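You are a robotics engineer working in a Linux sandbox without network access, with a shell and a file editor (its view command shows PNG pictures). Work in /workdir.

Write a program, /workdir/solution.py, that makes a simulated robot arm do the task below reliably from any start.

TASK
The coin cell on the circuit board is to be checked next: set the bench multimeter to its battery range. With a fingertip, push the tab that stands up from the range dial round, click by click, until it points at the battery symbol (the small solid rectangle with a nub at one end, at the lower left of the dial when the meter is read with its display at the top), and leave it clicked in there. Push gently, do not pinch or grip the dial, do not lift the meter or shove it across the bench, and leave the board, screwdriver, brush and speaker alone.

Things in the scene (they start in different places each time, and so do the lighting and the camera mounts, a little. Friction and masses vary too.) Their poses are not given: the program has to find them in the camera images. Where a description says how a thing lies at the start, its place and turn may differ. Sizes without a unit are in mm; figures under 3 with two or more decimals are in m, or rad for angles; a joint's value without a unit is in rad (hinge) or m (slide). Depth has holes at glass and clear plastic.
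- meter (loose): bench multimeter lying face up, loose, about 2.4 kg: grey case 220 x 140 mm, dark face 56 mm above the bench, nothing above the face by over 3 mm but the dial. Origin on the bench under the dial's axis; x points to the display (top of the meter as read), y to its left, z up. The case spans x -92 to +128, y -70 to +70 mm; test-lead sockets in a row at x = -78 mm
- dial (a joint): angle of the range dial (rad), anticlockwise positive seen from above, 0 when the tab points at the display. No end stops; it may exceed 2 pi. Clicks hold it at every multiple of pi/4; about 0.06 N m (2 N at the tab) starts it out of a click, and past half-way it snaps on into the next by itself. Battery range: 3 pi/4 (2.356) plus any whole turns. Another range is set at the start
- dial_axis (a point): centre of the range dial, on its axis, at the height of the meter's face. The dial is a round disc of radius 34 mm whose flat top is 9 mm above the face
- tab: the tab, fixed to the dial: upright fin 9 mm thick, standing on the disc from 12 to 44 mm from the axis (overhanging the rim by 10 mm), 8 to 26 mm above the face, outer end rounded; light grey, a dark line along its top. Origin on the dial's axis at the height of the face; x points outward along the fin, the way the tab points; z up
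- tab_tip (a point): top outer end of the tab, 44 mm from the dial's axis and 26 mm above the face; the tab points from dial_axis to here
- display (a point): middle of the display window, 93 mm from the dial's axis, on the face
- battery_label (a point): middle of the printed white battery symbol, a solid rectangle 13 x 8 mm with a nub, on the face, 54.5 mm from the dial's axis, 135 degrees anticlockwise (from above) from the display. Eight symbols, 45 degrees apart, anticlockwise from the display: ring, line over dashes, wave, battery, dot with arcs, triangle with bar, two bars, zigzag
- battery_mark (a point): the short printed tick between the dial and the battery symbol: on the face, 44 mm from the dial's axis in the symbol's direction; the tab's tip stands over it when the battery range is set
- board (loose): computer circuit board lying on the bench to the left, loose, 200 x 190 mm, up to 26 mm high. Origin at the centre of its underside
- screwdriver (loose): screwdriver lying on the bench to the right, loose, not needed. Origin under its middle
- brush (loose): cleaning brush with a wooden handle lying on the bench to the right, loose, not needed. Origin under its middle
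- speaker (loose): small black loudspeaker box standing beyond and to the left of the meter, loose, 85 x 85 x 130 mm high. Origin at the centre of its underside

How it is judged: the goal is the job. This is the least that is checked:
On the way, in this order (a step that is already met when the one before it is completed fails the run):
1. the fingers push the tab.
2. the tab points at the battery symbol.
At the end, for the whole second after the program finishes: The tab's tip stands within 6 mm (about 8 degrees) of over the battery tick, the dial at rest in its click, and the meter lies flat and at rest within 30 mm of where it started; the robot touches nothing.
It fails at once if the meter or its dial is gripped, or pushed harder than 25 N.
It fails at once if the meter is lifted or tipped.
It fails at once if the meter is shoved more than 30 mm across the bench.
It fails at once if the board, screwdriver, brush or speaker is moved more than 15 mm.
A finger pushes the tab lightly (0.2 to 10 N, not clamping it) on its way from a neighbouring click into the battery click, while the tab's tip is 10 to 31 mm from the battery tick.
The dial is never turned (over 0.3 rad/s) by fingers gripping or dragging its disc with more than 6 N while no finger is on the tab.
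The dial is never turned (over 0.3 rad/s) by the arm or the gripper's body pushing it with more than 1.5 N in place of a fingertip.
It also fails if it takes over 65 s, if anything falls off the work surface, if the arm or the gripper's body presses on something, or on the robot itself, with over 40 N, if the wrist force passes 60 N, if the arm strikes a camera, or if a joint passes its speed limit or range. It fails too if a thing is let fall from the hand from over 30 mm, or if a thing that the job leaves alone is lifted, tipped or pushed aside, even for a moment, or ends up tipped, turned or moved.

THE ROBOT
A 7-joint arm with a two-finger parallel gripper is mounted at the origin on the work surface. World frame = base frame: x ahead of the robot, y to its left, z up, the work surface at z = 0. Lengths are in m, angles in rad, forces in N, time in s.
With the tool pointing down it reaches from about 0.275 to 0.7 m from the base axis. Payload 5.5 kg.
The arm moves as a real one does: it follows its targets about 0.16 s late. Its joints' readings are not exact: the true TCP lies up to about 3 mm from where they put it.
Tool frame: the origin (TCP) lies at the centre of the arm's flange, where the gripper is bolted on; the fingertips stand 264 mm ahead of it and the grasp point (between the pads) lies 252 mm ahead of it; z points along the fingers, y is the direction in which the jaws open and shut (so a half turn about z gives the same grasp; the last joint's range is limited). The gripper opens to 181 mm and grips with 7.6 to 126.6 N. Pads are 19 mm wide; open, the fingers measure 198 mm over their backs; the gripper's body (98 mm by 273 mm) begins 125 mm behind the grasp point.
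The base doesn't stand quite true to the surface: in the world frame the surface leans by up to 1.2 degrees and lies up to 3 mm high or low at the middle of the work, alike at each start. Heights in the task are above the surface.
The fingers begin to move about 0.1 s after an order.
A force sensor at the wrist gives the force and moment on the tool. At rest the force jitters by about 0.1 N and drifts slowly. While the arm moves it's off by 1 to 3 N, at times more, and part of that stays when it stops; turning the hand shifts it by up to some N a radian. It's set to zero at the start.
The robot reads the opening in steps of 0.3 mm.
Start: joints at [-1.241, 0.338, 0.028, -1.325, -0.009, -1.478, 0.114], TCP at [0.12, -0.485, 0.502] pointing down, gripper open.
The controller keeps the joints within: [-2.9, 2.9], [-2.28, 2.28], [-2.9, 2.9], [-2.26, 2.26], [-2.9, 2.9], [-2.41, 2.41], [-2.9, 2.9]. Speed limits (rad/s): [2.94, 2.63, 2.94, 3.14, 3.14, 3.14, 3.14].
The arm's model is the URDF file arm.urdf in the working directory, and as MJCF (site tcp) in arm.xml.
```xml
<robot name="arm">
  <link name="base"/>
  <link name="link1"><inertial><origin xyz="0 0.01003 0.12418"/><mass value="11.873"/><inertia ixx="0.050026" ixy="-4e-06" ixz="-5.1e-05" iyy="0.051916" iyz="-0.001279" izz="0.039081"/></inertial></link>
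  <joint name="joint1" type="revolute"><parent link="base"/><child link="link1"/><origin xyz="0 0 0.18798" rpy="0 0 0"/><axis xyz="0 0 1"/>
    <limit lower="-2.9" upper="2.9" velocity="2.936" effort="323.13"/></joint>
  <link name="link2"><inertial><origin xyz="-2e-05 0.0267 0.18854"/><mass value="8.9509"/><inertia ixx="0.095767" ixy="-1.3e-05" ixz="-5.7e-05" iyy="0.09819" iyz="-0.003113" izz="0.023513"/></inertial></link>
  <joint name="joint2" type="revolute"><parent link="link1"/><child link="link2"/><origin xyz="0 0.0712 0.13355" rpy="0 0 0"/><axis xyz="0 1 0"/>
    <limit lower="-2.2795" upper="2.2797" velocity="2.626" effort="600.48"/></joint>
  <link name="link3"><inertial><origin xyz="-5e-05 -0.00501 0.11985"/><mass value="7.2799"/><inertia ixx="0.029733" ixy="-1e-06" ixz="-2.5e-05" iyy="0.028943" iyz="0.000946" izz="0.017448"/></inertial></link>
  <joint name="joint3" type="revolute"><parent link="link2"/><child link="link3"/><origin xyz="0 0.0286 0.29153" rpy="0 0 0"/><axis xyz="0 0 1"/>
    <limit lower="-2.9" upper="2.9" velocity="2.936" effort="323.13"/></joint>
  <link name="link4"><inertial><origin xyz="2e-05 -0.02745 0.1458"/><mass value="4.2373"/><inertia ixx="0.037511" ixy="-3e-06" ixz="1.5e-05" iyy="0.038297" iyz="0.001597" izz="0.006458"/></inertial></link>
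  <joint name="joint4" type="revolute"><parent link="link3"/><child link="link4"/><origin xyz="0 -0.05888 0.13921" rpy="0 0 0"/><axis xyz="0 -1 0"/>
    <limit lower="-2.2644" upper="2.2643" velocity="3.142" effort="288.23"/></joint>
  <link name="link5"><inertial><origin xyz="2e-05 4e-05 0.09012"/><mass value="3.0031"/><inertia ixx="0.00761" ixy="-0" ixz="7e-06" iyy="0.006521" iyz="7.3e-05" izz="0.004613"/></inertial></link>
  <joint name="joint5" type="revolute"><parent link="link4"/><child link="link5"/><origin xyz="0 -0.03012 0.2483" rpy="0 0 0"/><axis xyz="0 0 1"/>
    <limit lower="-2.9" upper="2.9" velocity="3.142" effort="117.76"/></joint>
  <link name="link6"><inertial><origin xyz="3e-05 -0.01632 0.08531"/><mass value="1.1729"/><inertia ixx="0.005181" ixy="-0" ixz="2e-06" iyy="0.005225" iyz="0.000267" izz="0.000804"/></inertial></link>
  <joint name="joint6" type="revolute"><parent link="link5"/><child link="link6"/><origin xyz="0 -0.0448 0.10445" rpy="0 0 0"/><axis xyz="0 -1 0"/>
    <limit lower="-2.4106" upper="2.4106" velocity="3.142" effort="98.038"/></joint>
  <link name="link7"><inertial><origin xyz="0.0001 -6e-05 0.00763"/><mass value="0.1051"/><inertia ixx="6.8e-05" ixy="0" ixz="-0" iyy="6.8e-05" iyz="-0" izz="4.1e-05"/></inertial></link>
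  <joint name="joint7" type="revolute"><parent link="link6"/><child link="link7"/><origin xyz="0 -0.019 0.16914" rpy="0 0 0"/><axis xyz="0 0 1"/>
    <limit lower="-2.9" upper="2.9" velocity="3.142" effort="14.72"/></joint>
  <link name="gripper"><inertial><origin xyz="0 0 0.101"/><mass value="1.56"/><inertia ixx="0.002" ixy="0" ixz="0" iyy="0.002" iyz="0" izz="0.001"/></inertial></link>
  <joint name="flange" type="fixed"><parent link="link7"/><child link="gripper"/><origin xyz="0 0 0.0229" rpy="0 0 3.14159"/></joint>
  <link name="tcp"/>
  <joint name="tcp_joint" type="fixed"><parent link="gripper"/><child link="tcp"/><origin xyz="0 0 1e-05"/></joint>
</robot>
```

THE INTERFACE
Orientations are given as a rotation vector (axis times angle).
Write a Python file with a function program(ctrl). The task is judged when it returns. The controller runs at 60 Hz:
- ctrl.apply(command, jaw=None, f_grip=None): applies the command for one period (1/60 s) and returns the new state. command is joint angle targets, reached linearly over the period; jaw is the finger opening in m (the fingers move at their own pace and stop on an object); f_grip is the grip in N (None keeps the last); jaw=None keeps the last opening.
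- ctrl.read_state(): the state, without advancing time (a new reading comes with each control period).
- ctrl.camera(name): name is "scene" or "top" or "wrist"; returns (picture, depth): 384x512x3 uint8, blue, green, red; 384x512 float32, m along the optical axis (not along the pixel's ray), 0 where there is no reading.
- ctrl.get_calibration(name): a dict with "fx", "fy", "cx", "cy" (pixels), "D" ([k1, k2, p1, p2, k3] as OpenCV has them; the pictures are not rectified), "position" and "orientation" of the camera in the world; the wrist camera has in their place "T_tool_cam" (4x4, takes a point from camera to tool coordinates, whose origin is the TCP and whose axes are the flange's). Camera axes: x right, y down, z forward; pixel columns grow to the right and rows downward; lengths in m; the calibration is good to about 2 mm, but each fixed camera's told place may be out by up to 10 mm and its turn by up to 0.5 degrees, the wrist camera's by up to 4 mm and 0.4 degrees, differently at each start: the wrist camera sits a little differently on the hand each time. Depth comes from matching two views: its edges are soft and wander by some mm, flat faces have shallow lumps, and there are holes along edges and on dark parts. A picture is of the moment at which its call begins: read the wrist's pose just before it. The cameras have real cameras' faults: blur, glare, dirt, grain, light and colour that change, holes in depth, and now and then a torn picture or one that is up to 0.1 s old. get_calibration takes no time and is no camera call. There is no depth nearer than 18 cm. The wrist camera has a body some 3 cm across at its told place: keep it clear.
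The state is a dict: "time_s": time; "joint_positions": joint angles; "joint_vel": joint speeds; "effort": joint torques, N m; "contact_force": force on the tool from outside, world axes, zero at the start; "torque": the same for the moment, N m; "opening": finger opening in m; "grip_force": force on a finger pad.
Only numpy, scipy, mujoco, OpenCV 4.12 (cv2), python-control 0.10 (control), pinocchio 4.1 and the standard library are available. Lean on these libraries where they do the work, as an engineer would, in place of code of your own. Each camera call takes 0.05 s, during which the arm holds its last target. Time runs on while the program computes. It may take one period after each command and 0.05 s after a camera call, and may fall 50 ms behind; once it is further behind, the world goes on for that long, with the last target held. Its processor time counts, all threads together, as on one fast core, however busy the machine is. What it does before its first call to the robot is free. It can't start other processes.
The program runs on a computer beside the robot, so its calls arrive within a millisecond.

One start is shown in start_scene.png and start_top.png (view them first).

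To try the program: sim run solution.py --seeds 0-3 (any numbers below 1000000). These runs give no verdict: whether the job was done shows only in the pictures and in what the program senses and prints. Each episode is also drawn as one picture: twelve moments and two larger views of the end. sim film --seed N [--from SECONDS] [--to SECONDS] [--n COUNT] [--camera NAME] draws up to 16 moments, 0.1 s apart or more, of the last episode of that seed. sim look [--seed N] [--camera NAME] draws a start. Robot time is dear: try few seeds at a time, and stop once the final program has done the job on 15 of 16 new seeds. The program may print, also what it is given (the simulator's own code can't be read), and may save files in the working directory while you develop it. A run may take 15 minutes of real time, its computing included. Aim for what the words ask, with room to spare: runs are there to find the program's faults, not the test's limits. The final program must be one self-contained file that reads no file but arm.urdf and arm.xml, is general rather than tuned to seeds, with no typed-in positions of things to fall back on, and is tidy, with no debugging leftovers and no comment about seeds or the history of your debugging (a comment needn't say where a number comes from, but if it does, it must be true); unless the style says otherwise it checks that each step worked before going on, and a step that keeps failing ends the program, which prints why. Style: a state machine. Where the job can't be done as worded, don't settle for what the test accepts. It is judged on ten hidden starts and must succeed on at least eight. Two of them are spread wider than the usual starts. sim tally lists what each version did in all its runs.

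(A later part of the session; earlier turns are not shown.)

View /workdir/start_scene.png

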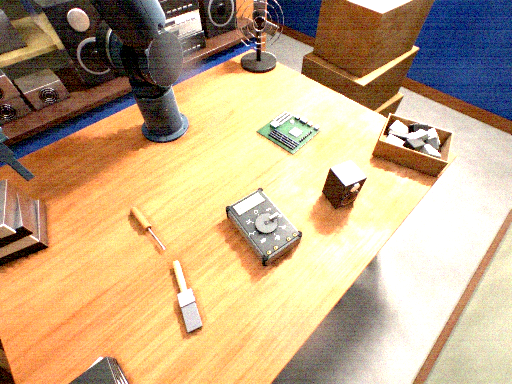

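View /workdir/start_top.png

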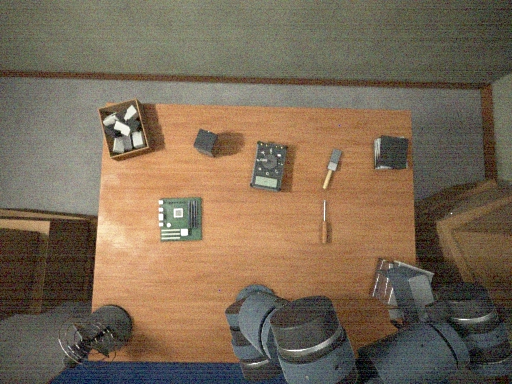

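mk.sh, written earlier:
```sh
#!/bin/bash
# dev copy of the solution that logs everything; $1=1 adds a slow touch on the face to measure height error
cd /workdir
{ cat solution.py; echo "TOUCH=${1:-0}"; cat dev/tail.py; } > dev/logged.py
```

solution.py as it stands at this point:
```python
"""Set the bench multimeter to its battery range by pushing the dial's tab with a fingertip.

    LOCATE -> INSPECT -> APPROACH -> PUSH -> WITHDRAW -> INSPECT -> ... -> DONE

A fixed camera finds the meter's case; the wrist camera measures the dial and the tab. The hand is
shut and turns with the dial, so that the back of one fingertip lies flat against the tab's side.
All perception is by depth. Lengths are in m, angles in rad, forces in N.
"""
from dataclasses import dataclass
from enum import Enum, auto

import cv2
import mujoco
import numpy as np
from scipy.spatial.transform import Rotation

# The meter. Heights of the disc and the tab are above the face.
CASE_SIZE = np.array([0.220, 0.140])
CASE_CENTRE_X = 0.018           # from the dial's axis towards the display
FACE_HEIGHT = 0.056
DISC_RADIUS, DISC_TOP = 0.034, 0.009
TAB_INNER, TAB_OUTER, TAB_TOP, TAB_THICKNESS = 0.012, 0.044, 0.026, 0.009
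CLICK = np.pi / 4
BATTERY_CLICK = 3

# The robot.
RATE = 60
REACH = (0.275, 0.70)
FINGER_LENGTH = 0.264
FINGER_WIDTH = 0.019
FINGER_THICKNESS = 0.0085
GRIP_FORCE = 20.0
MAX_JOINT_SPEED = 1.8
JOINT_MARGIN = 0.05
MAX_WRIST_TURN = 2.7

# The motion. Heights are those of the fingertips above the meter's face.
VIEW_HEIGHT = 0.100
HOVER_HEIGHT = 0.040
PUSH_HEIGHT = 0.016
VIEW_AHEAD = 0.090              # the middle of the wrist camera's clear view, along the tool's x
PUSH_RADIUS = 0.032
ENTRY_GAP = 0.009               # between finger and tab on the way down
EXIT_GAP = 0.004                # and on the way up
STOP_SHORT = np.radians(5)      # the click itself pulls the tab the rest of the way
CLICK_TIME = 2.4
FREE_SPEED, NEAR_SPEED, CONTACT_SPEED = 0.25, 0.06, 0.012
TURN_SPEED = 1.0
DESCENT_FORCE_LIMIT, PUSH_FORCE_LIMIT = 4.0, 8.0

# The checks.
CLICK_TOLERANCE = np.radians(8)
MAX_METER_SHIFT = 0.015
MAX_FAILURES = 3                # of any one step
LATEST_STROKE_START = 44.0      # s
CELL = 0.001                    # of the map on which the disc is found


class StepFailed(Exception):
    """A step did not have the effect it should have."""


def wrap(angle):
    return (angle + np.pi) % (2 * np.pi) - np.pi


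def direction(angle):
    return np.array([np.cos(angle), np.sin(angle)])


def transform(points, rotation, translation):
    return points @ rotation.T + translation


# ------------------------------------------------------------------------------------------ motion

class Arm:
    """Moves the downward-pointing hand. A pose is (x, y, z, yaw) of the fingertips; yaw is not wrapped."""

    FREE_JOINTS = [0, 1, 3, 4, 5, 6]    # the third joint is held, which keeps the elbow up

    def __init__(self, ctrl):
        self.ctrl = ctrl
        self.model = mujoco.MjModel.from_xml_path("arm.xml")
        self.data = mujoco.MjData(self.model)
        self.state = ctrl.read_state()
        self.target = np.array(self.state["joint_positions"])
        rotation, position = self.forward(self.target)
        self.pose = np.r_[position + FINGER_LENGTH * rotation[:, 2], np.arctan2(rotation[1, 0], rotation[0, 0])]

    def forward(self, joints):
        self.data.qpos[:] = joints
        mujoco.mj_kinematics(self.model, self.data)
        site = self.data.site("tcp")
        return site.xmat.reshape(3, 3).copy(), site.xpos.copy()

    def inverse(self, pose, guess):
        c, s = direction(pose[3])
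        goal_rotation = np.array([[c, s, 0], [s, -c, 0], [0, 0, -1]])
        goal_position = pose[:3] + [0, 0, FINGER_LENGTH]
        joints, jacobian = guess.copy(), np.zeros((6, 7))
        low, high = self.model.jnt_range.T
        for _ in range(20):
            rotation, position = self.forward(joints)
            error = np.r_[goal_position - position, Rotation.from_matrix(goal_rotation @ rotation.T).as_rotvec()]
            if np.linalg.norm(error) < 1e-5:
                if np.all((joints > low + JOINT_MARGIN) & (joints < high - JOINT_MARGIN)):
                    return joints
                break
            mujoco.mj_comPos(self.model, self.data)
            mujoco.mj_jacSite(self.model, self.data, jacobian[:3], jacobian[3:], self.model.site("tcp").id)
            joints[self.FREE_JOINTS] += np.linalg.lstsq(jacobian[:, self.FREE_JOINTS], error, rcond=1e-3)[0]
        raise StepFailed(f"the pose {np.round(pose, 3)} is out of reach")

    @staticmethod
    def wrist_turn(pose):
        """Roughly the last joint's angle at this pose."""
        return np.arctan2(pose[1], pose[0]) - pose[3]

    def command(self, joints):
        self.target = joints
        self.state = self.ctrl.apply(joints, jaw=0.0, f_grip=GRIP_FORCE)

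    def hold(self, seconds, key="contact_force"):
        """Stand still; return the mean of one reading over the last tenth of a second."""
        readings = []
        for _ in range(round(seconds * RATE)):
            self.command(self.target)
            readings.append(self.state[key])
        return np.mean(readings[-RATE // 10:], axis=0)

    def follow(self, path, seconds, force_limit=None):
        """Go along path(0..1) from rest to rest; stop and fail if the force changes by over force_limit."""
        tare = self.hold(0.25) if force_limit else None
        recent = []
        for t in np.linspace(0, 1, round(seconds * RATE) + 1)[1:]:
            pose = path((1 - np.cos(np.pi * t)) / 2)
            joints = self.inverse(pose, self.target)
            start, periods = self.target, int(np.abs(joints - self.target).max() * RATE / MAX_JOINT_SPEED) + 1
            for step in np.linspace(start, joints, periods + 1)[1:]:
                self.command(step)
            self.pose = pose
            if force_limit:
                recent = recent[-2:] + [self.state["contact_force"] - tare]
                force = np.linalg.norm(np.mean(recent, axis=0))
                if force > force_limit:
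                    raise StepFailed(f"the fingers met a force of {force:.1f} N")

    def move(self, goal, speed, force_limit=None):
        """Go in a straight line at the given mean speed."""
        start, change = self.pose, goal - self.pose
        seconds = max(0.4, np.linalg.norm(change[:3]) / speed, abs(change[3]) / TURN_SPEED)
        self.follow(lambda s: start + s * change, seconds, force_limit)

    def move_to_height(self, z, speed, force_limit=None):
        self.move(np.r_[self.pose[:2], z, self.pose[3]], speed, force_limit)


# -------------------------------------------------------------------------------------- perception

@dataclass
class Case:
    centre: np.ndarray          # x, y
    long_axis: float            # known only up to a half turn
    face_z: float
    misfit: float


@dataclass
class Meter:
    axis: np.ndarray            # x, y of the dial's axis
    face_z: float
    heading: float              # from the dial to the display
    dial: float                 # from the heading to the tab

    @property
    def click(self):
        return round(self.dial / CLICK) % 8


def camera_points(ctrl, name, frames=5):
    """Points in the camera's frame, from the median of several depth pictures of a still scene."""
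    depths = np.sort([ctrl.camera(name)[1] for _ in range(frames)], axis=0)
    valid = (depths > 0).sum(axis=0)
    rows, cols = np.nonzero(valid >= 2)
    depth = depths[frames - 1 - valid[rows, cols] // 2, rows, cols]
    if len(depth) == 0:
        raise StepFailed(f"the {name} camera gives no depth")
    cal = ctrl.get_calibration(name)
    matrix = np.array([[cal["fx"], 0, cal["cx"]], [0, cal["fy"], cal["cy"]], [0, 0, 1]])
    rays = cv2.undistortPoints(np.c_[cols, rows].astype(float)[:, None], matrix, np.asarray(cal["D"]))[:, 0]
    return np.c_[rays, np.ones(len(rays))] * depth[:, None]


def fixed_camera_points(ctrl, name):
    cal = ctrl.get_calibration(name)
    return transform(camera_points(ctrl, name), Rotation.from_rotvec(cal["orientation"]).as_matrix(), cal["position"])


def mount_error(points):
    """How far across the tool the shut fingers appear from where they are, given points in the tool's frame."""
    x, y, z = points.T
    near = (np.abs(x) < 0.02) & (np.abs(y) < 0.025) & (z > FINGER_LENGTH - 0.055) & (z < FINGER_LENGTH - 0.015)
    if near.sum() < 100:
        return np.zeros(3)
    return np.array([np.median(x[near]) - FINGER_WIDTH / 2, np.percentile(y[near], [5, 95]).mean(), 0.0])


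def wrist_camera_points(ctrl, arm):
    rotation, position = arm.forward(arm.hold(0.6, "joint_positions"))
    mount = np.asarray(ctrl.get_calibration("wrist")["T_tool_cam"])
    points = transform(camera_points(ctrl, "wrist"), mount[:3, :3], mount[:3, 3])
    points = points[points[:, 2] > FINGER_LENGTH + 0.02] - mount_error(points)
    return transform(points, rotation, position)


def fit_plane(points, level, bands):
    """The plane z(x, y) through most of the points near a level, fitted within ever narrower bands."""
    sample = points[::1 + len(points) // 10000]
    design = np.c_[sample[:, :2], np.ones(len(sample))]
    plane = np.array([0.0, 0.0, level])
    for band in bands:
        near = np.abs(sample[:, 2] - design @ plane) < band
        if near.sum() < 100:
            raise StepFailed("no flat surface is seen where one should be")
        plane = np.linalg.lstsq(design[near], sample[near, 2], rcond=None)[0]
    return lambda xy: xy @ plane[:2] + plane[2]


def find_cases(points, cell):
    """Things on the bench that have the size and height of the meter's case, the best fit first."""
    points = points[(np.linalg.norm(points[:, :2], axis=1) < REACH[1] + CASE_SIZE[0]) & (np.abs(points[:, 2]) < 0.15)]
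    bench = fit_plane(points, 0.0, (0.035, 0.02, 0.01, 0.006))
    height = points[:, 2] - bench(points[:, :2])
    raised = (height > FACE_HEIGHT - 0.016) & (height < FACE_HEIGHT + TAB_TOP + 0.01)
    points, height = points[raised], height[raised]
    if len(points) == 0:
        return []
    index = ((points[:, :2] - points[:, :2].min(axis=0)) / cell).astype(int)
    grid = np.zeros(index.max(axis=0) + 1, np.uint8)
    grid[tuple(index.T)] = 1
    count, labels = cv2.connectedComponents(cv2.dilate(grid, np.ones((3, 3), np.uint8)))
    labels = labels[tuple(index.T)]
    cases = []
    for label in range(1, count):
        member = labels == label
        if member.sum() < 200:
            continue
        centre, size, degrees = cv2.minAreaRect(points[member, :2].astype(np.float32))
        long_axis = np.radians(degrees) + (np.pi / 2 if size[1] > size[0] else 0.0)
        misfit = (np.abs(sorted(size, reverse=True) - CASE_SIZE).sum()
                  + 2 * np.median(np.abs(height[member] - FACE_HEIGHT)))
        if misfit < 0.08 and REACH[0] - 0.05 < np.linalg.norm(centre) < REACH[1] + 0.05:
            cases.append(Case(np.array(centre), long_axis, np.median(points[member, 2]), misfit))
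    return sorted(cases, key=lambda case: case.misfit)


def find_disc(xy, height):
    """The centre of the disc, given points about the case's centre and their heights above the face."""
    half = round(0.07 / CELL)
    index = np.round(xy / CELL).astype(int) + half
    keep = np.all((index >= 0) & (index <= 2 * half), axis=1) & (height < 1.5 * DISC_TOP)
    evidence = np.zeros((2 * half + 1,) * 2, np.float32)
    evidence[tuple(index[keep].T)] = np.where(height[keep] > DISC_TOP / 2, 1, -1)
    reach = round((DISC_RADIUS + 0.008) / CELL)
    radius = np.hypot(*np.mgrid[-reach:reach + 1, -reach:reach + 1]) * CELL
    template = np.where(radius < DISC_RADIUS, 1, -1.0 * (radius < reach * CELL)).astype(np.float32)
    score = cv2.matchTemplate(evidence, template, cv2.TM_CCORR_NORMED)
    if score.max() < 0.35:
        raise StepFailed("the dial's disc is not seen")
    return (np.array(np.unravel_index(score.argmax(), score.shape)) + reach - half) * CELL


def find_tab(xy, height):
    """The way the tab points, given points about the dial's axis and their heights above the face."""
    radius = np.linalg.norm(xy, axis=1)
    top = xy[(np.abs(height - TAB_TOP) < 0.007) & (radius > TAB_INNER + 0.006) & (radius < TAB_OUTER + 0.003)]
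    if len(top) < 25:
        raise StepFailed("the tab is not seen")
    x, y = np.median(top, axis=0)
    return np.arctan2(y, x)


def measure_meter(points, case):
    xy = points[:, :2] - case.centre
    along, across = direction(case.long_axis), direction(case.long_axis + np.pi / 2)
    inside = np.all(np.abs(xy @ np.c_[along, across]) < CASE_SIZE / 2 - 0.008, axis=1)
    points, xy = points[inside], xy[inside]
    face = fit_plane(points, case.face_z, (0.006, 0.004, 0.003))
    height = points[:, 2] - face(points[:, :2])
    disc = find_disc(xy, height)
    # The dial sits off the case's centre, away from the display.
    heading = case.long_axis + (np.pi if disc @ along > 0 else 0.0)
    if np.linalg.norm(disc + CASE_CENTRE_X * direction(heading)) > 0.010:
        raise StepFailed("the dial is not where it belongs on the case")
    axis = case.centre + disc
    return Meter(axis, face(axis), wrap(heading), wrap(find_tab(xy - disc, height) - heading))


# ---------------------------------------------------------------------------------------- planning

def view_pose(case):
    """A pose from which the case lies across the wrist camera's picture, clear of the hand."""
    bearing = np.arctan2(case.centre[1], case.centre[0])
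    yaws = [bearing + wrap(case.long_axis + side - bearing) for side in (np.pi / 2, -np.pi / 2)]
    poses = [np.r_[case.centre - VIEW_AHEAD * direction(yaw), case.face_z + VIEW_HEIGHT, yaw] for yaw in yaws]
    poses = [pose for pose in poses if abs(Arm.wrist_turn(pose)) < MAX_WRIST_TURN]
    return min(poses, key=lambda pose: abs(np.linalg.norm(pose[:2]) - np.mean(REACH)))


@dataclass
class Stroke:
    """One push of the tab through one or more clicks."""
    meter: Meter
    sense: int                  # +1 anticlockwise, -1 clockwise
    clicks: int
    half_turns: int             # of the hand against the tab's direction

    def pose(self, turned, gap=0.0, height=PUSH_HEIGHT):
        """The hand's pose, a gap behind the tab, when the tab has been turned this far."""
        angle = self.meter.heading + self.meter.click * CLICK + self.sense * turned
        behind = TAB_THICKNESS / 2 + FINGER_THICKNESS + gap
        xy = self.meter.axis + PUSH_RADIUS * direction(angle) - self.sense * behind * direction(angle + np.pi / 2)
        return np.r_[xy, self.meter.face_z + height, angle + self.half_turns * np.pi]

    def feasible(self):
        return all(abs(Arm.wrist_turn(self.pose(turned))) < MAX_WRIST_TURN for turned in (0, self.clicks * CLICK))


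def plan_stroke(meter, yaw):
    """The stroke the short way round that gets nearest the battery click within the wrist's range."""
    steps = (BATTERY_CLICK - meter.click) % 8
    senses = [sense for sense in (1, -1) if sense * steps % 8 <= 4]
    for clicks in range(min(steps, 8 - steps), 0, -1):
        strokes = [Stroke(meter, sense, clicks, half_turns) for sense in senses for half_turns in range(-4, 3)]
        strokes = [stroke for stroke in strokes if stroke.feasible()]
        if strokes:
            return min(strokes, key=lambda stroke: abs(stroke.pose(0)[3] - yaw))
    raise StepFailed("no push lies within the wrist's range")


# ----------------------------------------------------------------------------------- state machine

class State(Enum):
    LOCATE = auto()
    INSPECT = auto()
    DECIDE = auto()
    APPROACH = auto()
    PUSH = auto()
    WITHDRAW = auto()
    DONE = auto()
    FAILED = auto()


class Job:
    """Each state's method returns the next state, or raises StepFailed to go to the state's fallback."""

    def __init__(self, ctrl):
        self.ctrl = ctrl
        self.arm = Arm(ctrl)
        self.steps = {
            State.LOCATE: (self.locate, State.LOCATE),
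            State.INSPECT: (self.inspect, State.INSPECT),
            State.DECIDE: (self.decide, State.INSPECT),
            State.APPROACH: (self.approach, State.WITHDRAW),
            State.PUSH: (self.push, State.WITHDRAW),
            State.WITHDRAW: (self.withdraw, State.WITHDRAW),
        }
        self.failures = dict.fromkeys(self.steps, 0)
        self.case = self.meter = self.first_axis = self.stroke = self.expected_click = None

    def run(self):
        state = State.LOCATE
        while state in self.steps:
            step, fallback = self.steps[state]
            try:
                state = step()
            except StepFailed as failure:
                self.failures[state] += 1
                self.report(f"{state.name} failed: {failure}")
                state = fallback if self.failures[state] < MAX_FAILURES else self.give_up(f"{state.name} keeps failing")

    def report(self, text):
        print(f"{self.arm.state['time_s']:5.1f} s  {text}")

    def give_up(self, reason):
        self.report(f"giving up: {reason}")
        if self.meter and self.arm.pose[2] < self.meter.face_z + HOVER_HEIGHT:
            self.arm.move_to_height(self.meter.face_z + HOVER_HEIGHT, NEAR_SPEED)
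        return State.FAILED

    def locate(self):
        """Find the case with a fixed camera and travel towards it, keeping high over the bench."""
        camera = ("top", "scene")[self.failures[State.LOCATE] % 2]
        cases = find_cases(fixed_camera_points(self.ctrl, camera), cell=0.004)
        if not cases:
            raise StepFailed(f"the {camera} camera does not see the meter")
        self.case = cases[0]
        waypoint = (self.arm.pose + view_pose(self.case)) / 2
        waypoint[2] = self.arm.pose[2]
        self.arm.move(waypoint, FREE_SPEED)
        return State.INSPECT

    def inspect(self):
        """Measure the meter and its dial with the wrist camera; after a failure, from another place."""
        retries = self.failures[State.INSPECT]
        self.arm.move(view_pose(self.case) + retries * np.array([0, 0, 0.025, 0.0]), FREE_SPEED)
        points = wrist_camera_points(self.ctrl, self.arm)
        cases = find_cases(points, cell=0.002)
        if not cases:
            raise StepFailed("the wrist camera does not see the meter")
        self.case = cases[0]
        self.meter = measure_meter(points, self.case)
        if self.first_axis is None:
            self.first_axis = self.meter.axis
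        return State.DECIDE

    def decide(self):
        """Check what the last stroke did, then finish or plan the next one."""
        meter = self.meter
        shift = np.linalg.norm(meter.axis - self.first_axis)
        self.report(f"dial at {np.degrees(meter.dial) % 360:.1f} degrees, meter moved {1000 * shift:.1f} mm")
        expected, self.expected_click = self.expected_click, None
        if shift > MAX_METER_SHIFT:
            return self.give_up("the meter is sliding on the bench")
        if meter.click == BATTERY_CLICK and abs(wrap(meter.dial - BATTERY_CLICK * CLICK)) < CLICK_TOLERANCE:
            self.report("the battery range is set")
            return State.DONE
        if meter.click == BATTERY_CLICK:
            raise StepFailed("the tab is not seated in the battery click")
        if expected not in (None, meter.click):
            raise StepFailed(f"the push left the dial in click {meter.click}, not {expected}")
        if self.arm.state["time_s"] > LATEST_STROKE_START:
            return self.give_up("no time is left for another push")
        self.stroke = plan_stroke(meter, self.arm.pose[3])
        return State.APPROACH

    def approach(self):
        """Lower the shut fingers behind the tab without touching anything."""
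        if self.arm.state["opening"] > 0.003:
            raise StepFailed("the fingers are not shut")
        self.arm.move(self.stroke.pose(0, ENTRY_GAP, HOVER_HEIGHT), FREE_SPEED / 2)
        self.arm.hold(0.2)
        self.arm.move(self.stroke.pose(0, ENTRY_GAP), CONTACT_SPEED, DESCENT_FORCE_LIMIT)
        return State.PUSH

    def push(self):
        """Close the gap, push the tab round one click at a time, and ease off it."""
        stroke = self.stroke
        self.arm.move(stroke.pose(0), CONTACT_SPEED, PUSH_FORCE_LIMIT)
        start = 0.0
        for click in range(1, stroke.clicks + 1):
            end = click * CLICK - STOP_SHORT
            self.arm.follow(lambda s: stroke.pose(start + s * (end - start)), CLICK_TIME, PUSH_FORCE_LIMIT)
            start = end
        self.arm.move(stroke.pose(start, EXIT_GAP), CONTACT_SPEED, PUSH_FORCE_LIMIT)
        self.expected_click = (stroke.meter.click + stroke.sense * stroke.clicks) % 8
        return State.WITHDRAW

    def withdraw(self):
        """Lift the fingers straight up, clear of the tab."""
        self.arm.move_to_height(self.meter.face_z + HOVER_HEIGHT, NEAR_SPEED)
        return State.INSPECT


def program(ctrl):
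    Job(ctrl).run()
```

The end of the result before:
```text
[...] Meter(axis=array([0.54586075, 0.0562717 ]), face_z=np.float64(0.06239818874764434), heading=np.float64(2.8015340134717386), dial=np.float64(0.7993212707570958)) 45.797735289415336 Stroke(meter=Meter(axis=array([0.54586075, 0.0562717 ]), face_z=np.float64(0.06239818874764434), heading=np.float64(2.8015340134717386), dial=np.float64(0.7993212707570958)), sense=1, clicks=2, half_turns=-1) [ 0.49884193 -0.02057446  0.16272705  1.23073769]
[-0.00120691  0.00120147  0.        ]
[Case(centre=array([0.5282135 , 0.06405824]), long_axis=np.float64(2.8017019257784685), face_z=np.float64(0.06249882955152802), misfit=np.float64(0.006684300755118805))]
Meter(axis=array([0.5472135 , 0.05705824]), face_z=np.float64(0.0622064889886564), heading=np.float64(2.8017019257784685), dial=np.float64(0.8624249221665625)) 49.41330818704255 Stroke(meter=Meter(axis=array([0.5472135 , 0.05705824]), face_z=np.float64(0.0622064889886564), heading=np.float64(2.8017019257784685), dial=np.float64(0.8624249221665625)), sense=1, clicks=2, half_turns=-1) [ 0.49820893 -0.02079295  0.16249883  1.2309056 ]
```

```bash
cd /workdir; dev/mk.sh 1; sim run dev/logged.py --seeds 0-2
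```

```text
seed 0: ran (25.05 s)
  peaks (forces smoothed over 0.04 s; joint_speed as a share of its limit): {'wrist_N': 8.56, 'joint_speed': 0.44}
  printed:
       mount [-1.2  1.2  0. ]
        [0.5477 0.0566] z 0.0618 head 160.5 misfit 0.008
      3.4 s  dial at 45.2 degrees, meter moved 0.0 mm
       mount [-1.4  1.3  0. ]
        [0.5483 0.0563] z 0.0617 head 160.3 misfit 0.011
     15.6 s  dial at 133.8 degrees, meter moved 0.7 mm
     15.6 s  the battery range is set
       touch: cmd 5.1 read 5.5 settled 5.4 (9 expected) [-1.8  0.8  8.2]
    dev/r_215314381.pkl
seed 1: ran (34.57 s)
  peaks (forces smoothed over 0.04 s; joint_speed as a share of its limit): {'wrist_N': 8.8, 'joint_speed': 0.5}
  printed:
       mount [-1.9 -2.1  0. ]
        [0.5627 0.0296] z 0.0571 head -105.0 misfit 0.013
      3.4 s  dial at 269.2 degrees, meter moved 0.0 mm
       mount [-2.1 -2.2  0. ]
        [0.5626 0.031 ] z 0.0570 head -104.8 misfit 0.013
     16.3 s  dial at 180.0 degrees, meter moved 1.4 mm
       mount [-2.  -2.1  0. ]
        [0.5625 0.0311] z 0.0570 head -104.8 misfit 0.014
     26.8 s  dial at 134.4 degrees, meter moved 1.4 mm
     26.8 s  the battery range is set
       touch: cmd 8.9 read 9.4 settled 9.2 (9 expected) [-2.1 -0.4  8.3]
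    dev/r_215337106.pkl
seed 2: ran (37.82 s)
  peaks (forces smoothed over 0.04 s; joint_speed as a share of its limit): {'wrist_N': 9.55, 'joint_speed': 0.54}
  printed:
       mount [-1.9  1.2  0. ]
        [0.5307 0.0026] z 0.0601 head -158.1 misfit 0.010
      3.6 s  dial at 2.4 degrees, meter moved 0.0 mm
       mount [-1.9  1.5  0. ]
        [0.532  0.0025] z 0.0598 head -158.0 misfit 0.009
     18.9 s  dial at 89.0 degrees, meter moved 1.2 mm
       mount [-1.9  1.4  0. ]
        [0.5322 0.0013] z 0.0600 head -158.0 misfit 0.009
     28.9 s  dial at 136.1 degrees, meter moved 1.9 mm
     28.9 s  the battery range is set
       touch: cmd 5.8 read 6.2 settled 6.1 (9 expected) [-2.2  0.6  9.1]
    dev/r_215342266.pkl
seed 0 drawn, picture: /workdir/pics/film_4_0.png
seed 1 drawn, picture: /workdir/pics/film_4_1.png
seed 2 drawn, picture: /workdir/pics/film_4_2.png
3 run
```

View /workdir/pics/film_4_1.png

```bash
cd /workdir; cat > dev/plot.py <<'E'
import sys;sys.path.insert(0,'.')
from solution import *
import pickle
fs=sys.argv[1:];out=[]
for f in fs:
    o=pickle.load(open(f,'rb'));t=np.array([s['time_s'] for q,s in o['log']]);F=np.array([s['contact_force'] for q,s in o['log']])
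    im=np.full((240,1400,3),255,'u1')
    for v in range(-6,7,2):cv2.line(im,(0,120-v*18),(1400,120-v*18),(200,200,200) if v else (0,0,0))
    for v in range(0,40,5):cv2.putText(im,str(v),(v*36,235),0,.4,(0,0,0))
    for k,c in enumerate([(0,0,255),(0,160,0),(255,0,0)]):cv2.polylines(im,[np.c_[t*36,120-F[:,k]*18].astype('i4')],False,c)
    out.append(im)
cv2.imwrite('dev/f.png',np.vstack(out))
E
python dev/plot.py dev/r_*.pkl
cat > dev/maps.py <<'E'
import sys;sys.path.insert(0,'.')
from solution import *
import pickle
def dv(D,a,b):
    im=cv2.applyColorMap(np.clip((D-a)/(b-a)*255,0,255).astype('u1'),cv2.COLORMAP_TURBO);im[D==0]=0;return im
rows=[]
for f in sys.argv[1:]:
    o=pickle.load(open(f,'rb'));w=[c for c in o['cams'] if c[0]=='wrist']
    a=w[0][2];b=w[-1][2]
    rows.append(np.hstack([x[20:250,100:420] for x in (a[0],dv(a[1],.22,.4),b[0],dv(b[1],.22,.4))]))
cv2.imwrite('dev/m.png',np.vstack(rows))
E
python dev/maps.py dev/r_*.pkl
```

View /workdir/dev/f.png

View /workdir/dev/m.png

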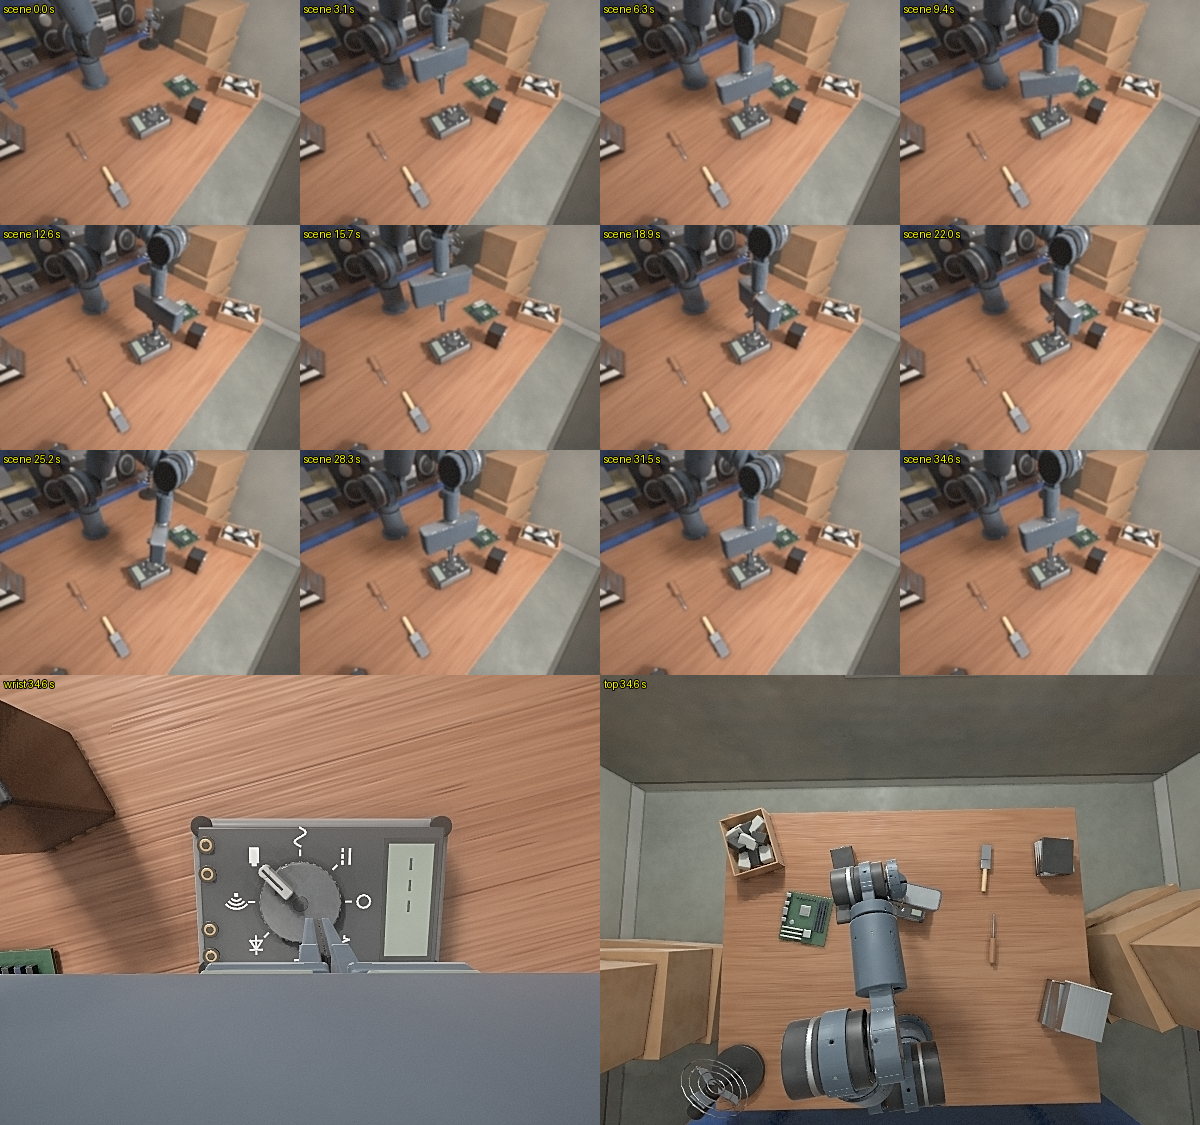

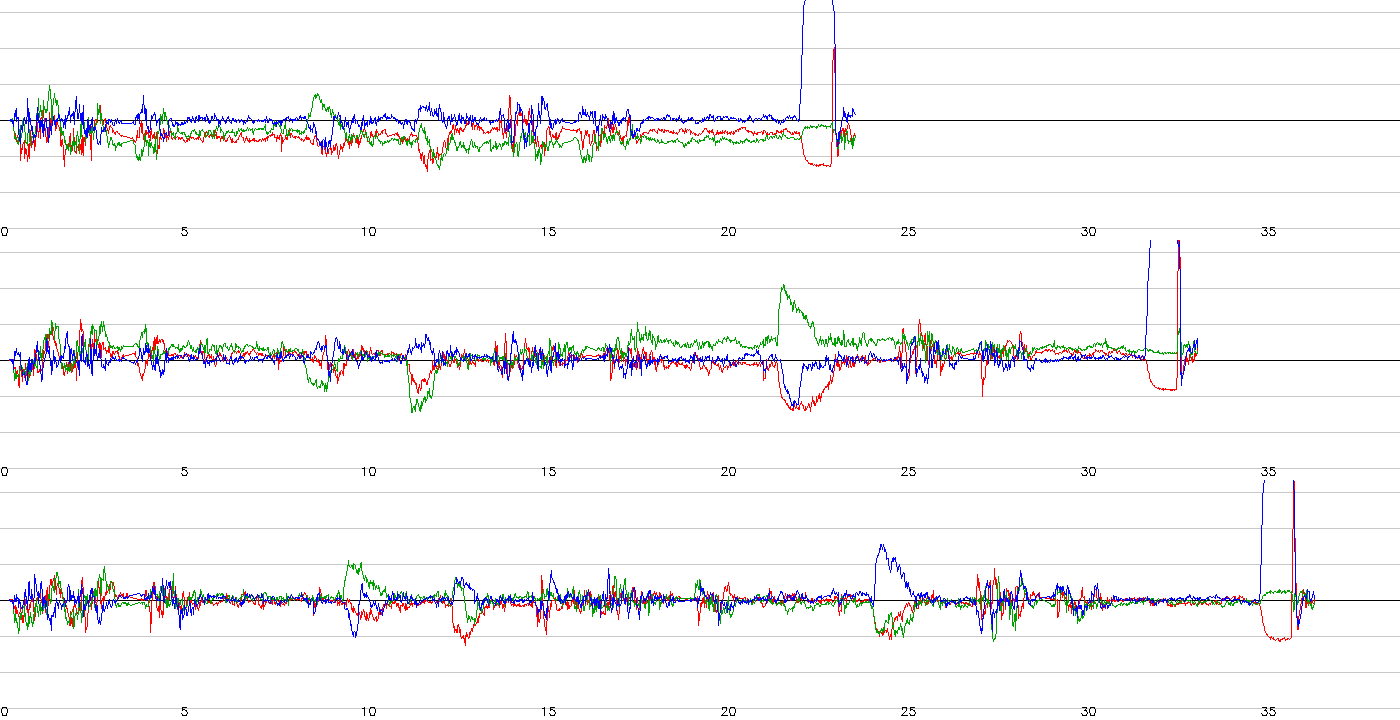

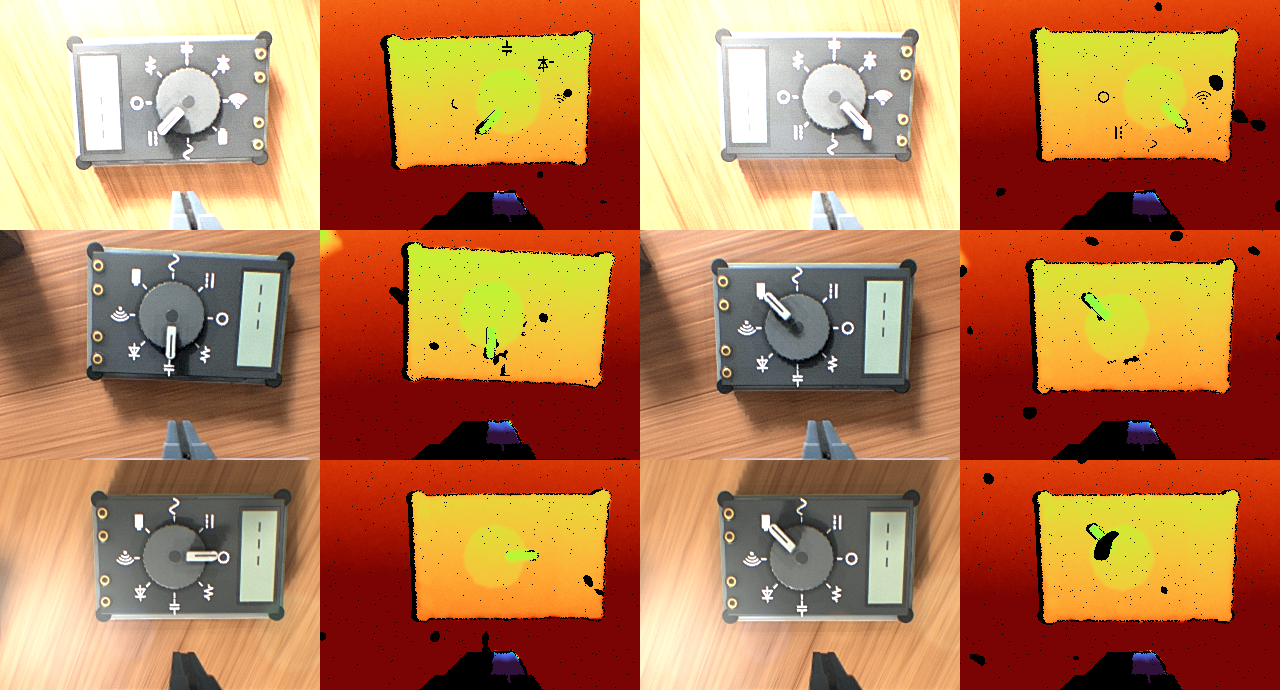

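```bash
cd /workdir; cat > dev/an.py <<'E'
import sys;sys.path.insert(0,'.')
from solution import *
import solution,pickle
class C:
    def __init__(s,o):s.o=o;s.w=[c for c in o['cams'] if c[0]=='wrist'];s.i=0
    def read_state(s):return s.o['log'][0][1]
    def camera(s,n):s.i+=1;return s.w[s.i-1][2]
    def get_calibration(s,n):return s.o['cal'][n]
def looks(o):
    c=C(o);a=Arm(c);res=[]
    for k in range(0,len(c.w),5):
        c.i=k
        a.hold=lambda *x:np.mean([w[1]['joint_positions'] for w in c.w[k:k+5]],0)
        P=wrist_camera_points(c,a);res.append((c.w[k][1]['time_s'],P))
    return a,res
if __name__=='__main__':
  rows=[]
  for f in sys.argv[1:]:
    o=pickle.load(open(f,'rb'));a,res=looks(o);print(f)
    t=np.array([s['time_s'] for q,s in o['log']]);F=np.array([s['contact_force'] for q,s in o['log']])
    fk=[a.forward(s['joint_positions']) for q,s in o['log']];tip=np.array([p+.264*R[:,2] for R,p in fk])
    for (t0,P),(t1,_) in zip(res,res[1:]):
        m=measure_meter(P,find_cases(P,.002)[0]);ang=m.heading+m.click*CLICK
        i=np.nonzero((t>t0)&(t<t1)&(tip[:,2]<m.face_z+PUSH_HEIGHT+.001))[0]
        if len(i)==0:continue
        Fs=cv2.blur(F,(1,5));tare=F[i[5:25]].mean(0);n=direction(ang+np.pi/2)
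        fn=(Fs[i,:2]-tare[:2])@n;j=i[np.argmax(abs(fn)>.8)]
        rel=tip[j-2:j+3,:2].mean(0)-m.axis;R=fk[j][0]
        mag=np.linalg.norm(Fs[i]-tare,axis=1)
        print('  t %.1f onset lateral %.1f (13 nominal) radial %.1f  tool-frame push dir %s peak %.1f'%(t[j],abs(rel@n)*1e3,rel@direction(ang)*1e3,(R[:2,1]@n*-np.sign(rel@n)).round(),mag.max()), 'world dir',(n*-np.sign(rel@n)).round(2))
E
python dev/an.py dev/r_*.pkl; sim film --seed 1 --from 20.5 --to 24 --n 8 --camera wrist
```

```text
dev/r_215314381.pkl
  t 8.6 onset lateral 12.1 (13 nominal) radial 32.4  tool-frame push dir 1.0 peak 2.3 world dir [ 0.43 -0.9 ]
dev/r_215337106.pkl
  t 8.5 onset lateral 13.1 (13 nominal) radial 32.1  tool-frame push dir -1.0 peak 4.0 world dir [0.26 0.97]
  t 21.6 onset lateral 13.9 (13 nominal) radial 32.8  tool-frame push dir 1.0 peak 4.3 world dir [ 0.97 -0.26]
dev/r_215342266.pkl
  t 9.6 onset lateral 11.9 (13 nominal) radial 32.4  tool-frame push dir 1.0 peak 2.8 world dir [ 0.37 -0.93]
  t 24.3 onset lateral 12.4 (13 nominal) radial 32.5  tool-frame push dir -1.0 peak 3.7 world dir [0.93 0.37]
picture: /workdir/pics/part_0_1.png
```

```bash
cd /workdir; cat > /tmp/ed.py <<'E'
s=open('solution.py').read()
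def rep(a,b):
    global s
    assert s.count(a)==1,a
    s=s.replace(a,b)
rep('''    LOCATE -> INSPECT -> APPROACH -> PUSH -> WITHDRAW -> INSPECT -> ... -> DONE
''','''    LOCATE -> INSPECT -> DECIDE -> APPROACH -> PUSH -> WITHDRAW -> INSPECT -> DECIDE -> ... -> DONE
''')
rep("lies flat against the tab's side","stays against the tab's side")
rep("from dataclasses","from collections import deque\nfrom dataclasses")
rep('''JOINT_MARGIN = 0.05
MAX_WRIST_TURN = 2.7
''','''JOINT_MARGIN = 0.04
''')
rep('''STOP_SHORT =''','''EDGE_LEAD = np.radians(6)       # the finger's outer edge leads, where the leverage is best
STOP_SHORT =''')
rep("FREE_SPEED, NEAR_SPEED, CONTACT_SPEED = 0.25, 0.06, 0.012","FREE_SPEED, NEAR_SPEED, CONTACT_SPEED, DESCENT_SPEED = 0.25, 0.06, 0.012, 0.006")
rep("DESCENT_FORCE_LIMIT, PUSH_FORCE_LIMIT = 4.0, 8.0","DESCENT_FORCE_LIMIT, PUSH_FORCE_LIMIT = 3.0, 7.0\nRECOIL_TIME = 0.4               # how far back along its path the hand goes from an unexpected force")
rep("LATEST_STROKE_START = 44.0","LATEST_STROKE_START = 40.0")
rep("def inverse(self, pose, guess):","def inverse(self, pose, guess, margin=JOINT_MARGIN):")
rep("(joints > low + JOINT_MARGIN) & (joints < high - JOINT_MARGIN)","(joints > low + margin) & (joints < high - margin)")
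rep('''            joints[self.FREE_JOINTS] += np.linalg.lstsq(jacobian[:, self.FREE_JOINTS], error, rcond=1e-3)[0]
''','''            step = np.linalg.lstsq(jacobian[:, self.FREE_JOINTS], error, rcond=1e-3)[0]
            joints[self.FREE_JOINTS] += step / max(1.0, np.abs(step).max() / 0.3)
''')
rep('''    @staticmethod
    def wrist_turn(pose):
        """Roughly the last joint's angle at this pose."""
        return np.arctan2(pose[1], pose[0]) - pose[3]
''','''    def can_reach(self, pose):
        guess = self.target.copy()
        guess[0] = np.arctan2(pose[1], pose[0])
        guess[6] = guess[0] - pose[3]
        if abs(guess[6]) > np.pi:
            return False
        try:
            self.inverse(pose, guess, 2 * JOINT_MARGIN)
        except StepFailed:
            return False
        return True
''')
a=s.index("    def follow(");b=s.index("    def move(self")
s=s[:a]+'''    def step_to(self, pose):
        """Command a nearby pose, in one period unless a joint would then go too fast."""
        joints = self.inverse(pose, self.target)
        periods = int(np.abs(joints - self.target).max() * RATE / MAX_JOINT_SPEED) + 1
        for step in np.linspace(self.target, joints, periods + 1)[1:]:
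            self.command(step)
        self.pose = pose

    def follow(self, path, seconds, force_limit=None):
        """Go along path(0..1) from rest to rest; recoil and fail if the force changes by over force_limit."""
        tare = self.hold(0.3) if force_limit else None
        poses, forces = deque(maxlen=round(RECOIL_TIME * RATE)), deque(maxlen=3)
        for t in np.linspace(0, 1, round(seconds * RATE) + 1)[1:]:
            poses.append(self.pose)
            self.step_to(path((1 - np.cos(np.pi * t)) / 2))
            if force_limit:
                forces.append(self.state["contact_force"] - tare)
                force = np.linalg.norm(np.mean(forces, axis=0))
                if force > force_limit:
                    for pose in np.linspace(self.pose, poses[0], 4)[1:]:
                        self.step_to(pose)
                    raise StepFailed(f"the fingers met a force of {force:.1f} N")

'''+s[b:]
rep('''    if len(top) < 25:
        raise StepFailed("the tab is not seen")
    x, y = np.median(top, axis=0)
    return np.arctan2(y, x)
''','''    if len(top) < 25:
        raise StepFailed("the tab is not seen")
    angles = np.arctan2(top[:, 1], top[:, 0])
    rough = np.angle(np.exp(1j * angles).sum())
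    return rough + np.percentile(wrap(angles - rough), [15, 85]).mean()
''')
a=s.index("def view_pose(");b=s.index("@dataclass\nclass Stroke")
s=s[:a]+'''def view_poses(arm, case):
    """Poses from which the case lies across the wrist camera's picture, the easiest to reach first."""
    bearing = np.arctan2(case.centre[1], case.centre[0])
    yaws = [bearing + wrap(case.long_axis + side - bearing) for side in (np.pi / 2, -np.pi / 2)]
    poses = [np.r_[case.centre - VIEW_AHEAD * direction(yaw), case.face_z + VIEW_HEIGHT, yaw] for yaw in yaws]
    poses = [pose for pose in poses if arm.can_reach(pose)]
    if not poses:
        raise StepFailed("the meter cannot be viewed from within reach")
    return sorted(poses, key=lambda pose: abs(np.linalg.norm(pose[:2]) - np.mean(REACH)))


'''+s[b:]
rep('''        return np.r_[xy, self.meter.face_z + height, angle + self.half_turns * np.pi]

    def feasible(self):
        return all(abs(Arm.wrist_turn(self.pose(turned))) < MAX_WRIST_TURN for turned in (0, self.clicks * CLICK))
''','''        return np.r_[xy, self.meter.face_z + height, angle + self.sense * EDGE_LEAD + self.half_turns * np.pi]

    def feasible(self, arm):
        poses = [self.pose(turned) for turned in np.linspace(0, self.clicks * CLICK, self.clicks + 1)]
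        return all(map(arm.can_reach, [self.pose(0, ENTRY_GAP, HOVER_HEIGHT)] + poses))
''')
rep("def plan_stroke(meter, yaw):","def plan_stroke(arm, meter):")
rep("stroke.feasible()]","stroke.feasible(arm)]")
rep("stroke.pose(0)[3] - yaw","stroke.pose(0)[3] - arm.pose[3]")
rep("plan_stroke(meter, self.arm.pose[3])","plan_stroke(self.arm, meter)")
rep("    DONE = auto()","    ABORT = auto()\n    DONE = auto()")
rep('''(self.withdraw, State.WITHDRAW),
''','''(self.withdraw, State.ABORT),
            State.ABORT: (self.abort, State.FAILED),
''')
rep('''        if self.meter and self.arm.pose[2] < self.meter.face_z + HOVER_HEIGHT:
            self.arm.move_to_height(self.meter.face_z + HOVER_HEIGHT, NEAR_SPEED)
        return State.FAILED
''','''        return State.ABORT
''')
rep("view_pose(self.case)) / 2","view_poses(self.arm, self.case)[0]) / 2")
rep('''after a failure, from another place."""
        retries = self.failures[State.INSPECT]
        self.arm.move(view_pose(self.case) + retries * np.array([0, 0, 0.025, 0.0]), FREE_SPEED)
''','''after a failure, from another pose."""
        retries = self.failures[State.INSPECT] + self.failures[State.DECIDE]
        poses = view_poses(self.arm, self.case)
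        self.arm.move(poses[retries % len(poses)] + [0, 0, 0.02 * retries, 0], FREE_SPEED)
''')
rep("self.stroke.pose(0, ENTRY_GAP), CONTACT_SPEED","self.stroke.pose(0, ENTRY_GAP), DESCENT_SPEED")
rep('''        return State.INSPECT


def program''','''        return State.INSPECT

    def abort(self):
        """Leave the fingers clear of the meter."""
        if self.meter and self.arm.pose[2] < self.meter.face_z + HOVER_HEIGHT:
            self.withdraw()
            self.arm.hold(0.5)
        return State.FAILED


def program''')
open('solution.py','w').write(s)
E
python /tmp/ed.py
cat > dev/kin.py <<'E'
# kinematics-only sweep over meter poses, with perfect perception
import sys;sys.path.insert(0,'.')
import solution as S,numpy as np,io,contextlib,time
rng=np.random.default_rng(0)
class C:
    def __init__(s):s.q=np.array([-1.241,0.338,0.028,-1.325,-0.009,-1.478,0.114]);s.t=0;s.v=0
    def read_state(s):return dict(time_s=s.t,joint_positions=s.q,contact_force=np.zeros(3),opening=0)
    def apply(s,q,**k):s.v=max(s.v,abs(q-s.q).max()*60);s.q=q.copy();s.t+=1/60;return s.read_state()
T=[];V=[];t0=time.time()
for i in range(150):
    r=rng.uniform(.36,.69);ax=r*S.direction(rng.uniform(-.5,.5));h=rng.uniform(-np.pi,np.pi);k=[rng.choice([0,1,2,4,5,6,7])]
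    c=C();j=S.Job(c)
    S.fixed_camera_points=S.wrist_camera_points=lambda *a:None
    S.find_cases=lambda *a,**kw:[S.Case(ax+.018*S.direction(h),h,.056,0)]
    def mm(*a):
        if j.expected_click is not None:k[0]=j.expected_click
        return S.Meter(ax,.056,h,k[0]*S.CLICK)
    S.measure_meter=mm;b=io.StringIO()
    with contextlib.redirect_stdout(b):j.run()
    if 'fail' in b.getvalue() or 'is set' not in b.getvalue():print(r,h,b.getvalue())
    T.append(c.t);V.append(c.v)
print(np.percentile(T,[0,50,90,100]),max(V),(time.time()-t0)/sum(T))
E
python dev/kin.py
python - <<'E'
import sys,glob;sys.path.insert(0,'dev')
from an import *
for f in sorted(glob.glob('dev/r_*')):
    a,res=looks(pickle.load(open(f,'rb')));print([round(np.degrees(measure_meter(P,find_cases(P,.002)[0]).dial)%360,1) for t,P in res])
E
```

```text
[12.7        18.25       24.18333333 36.15      ] 1.7997684864296737 0.05405385401736218
[np.float64(45.5), np.float64(133.4)]
[np.float64(269.5), np.float64(180.5), np.float64(135.2)]
[np.float64(2.1), np.float64(88.8), np.float64(136.1)]
```

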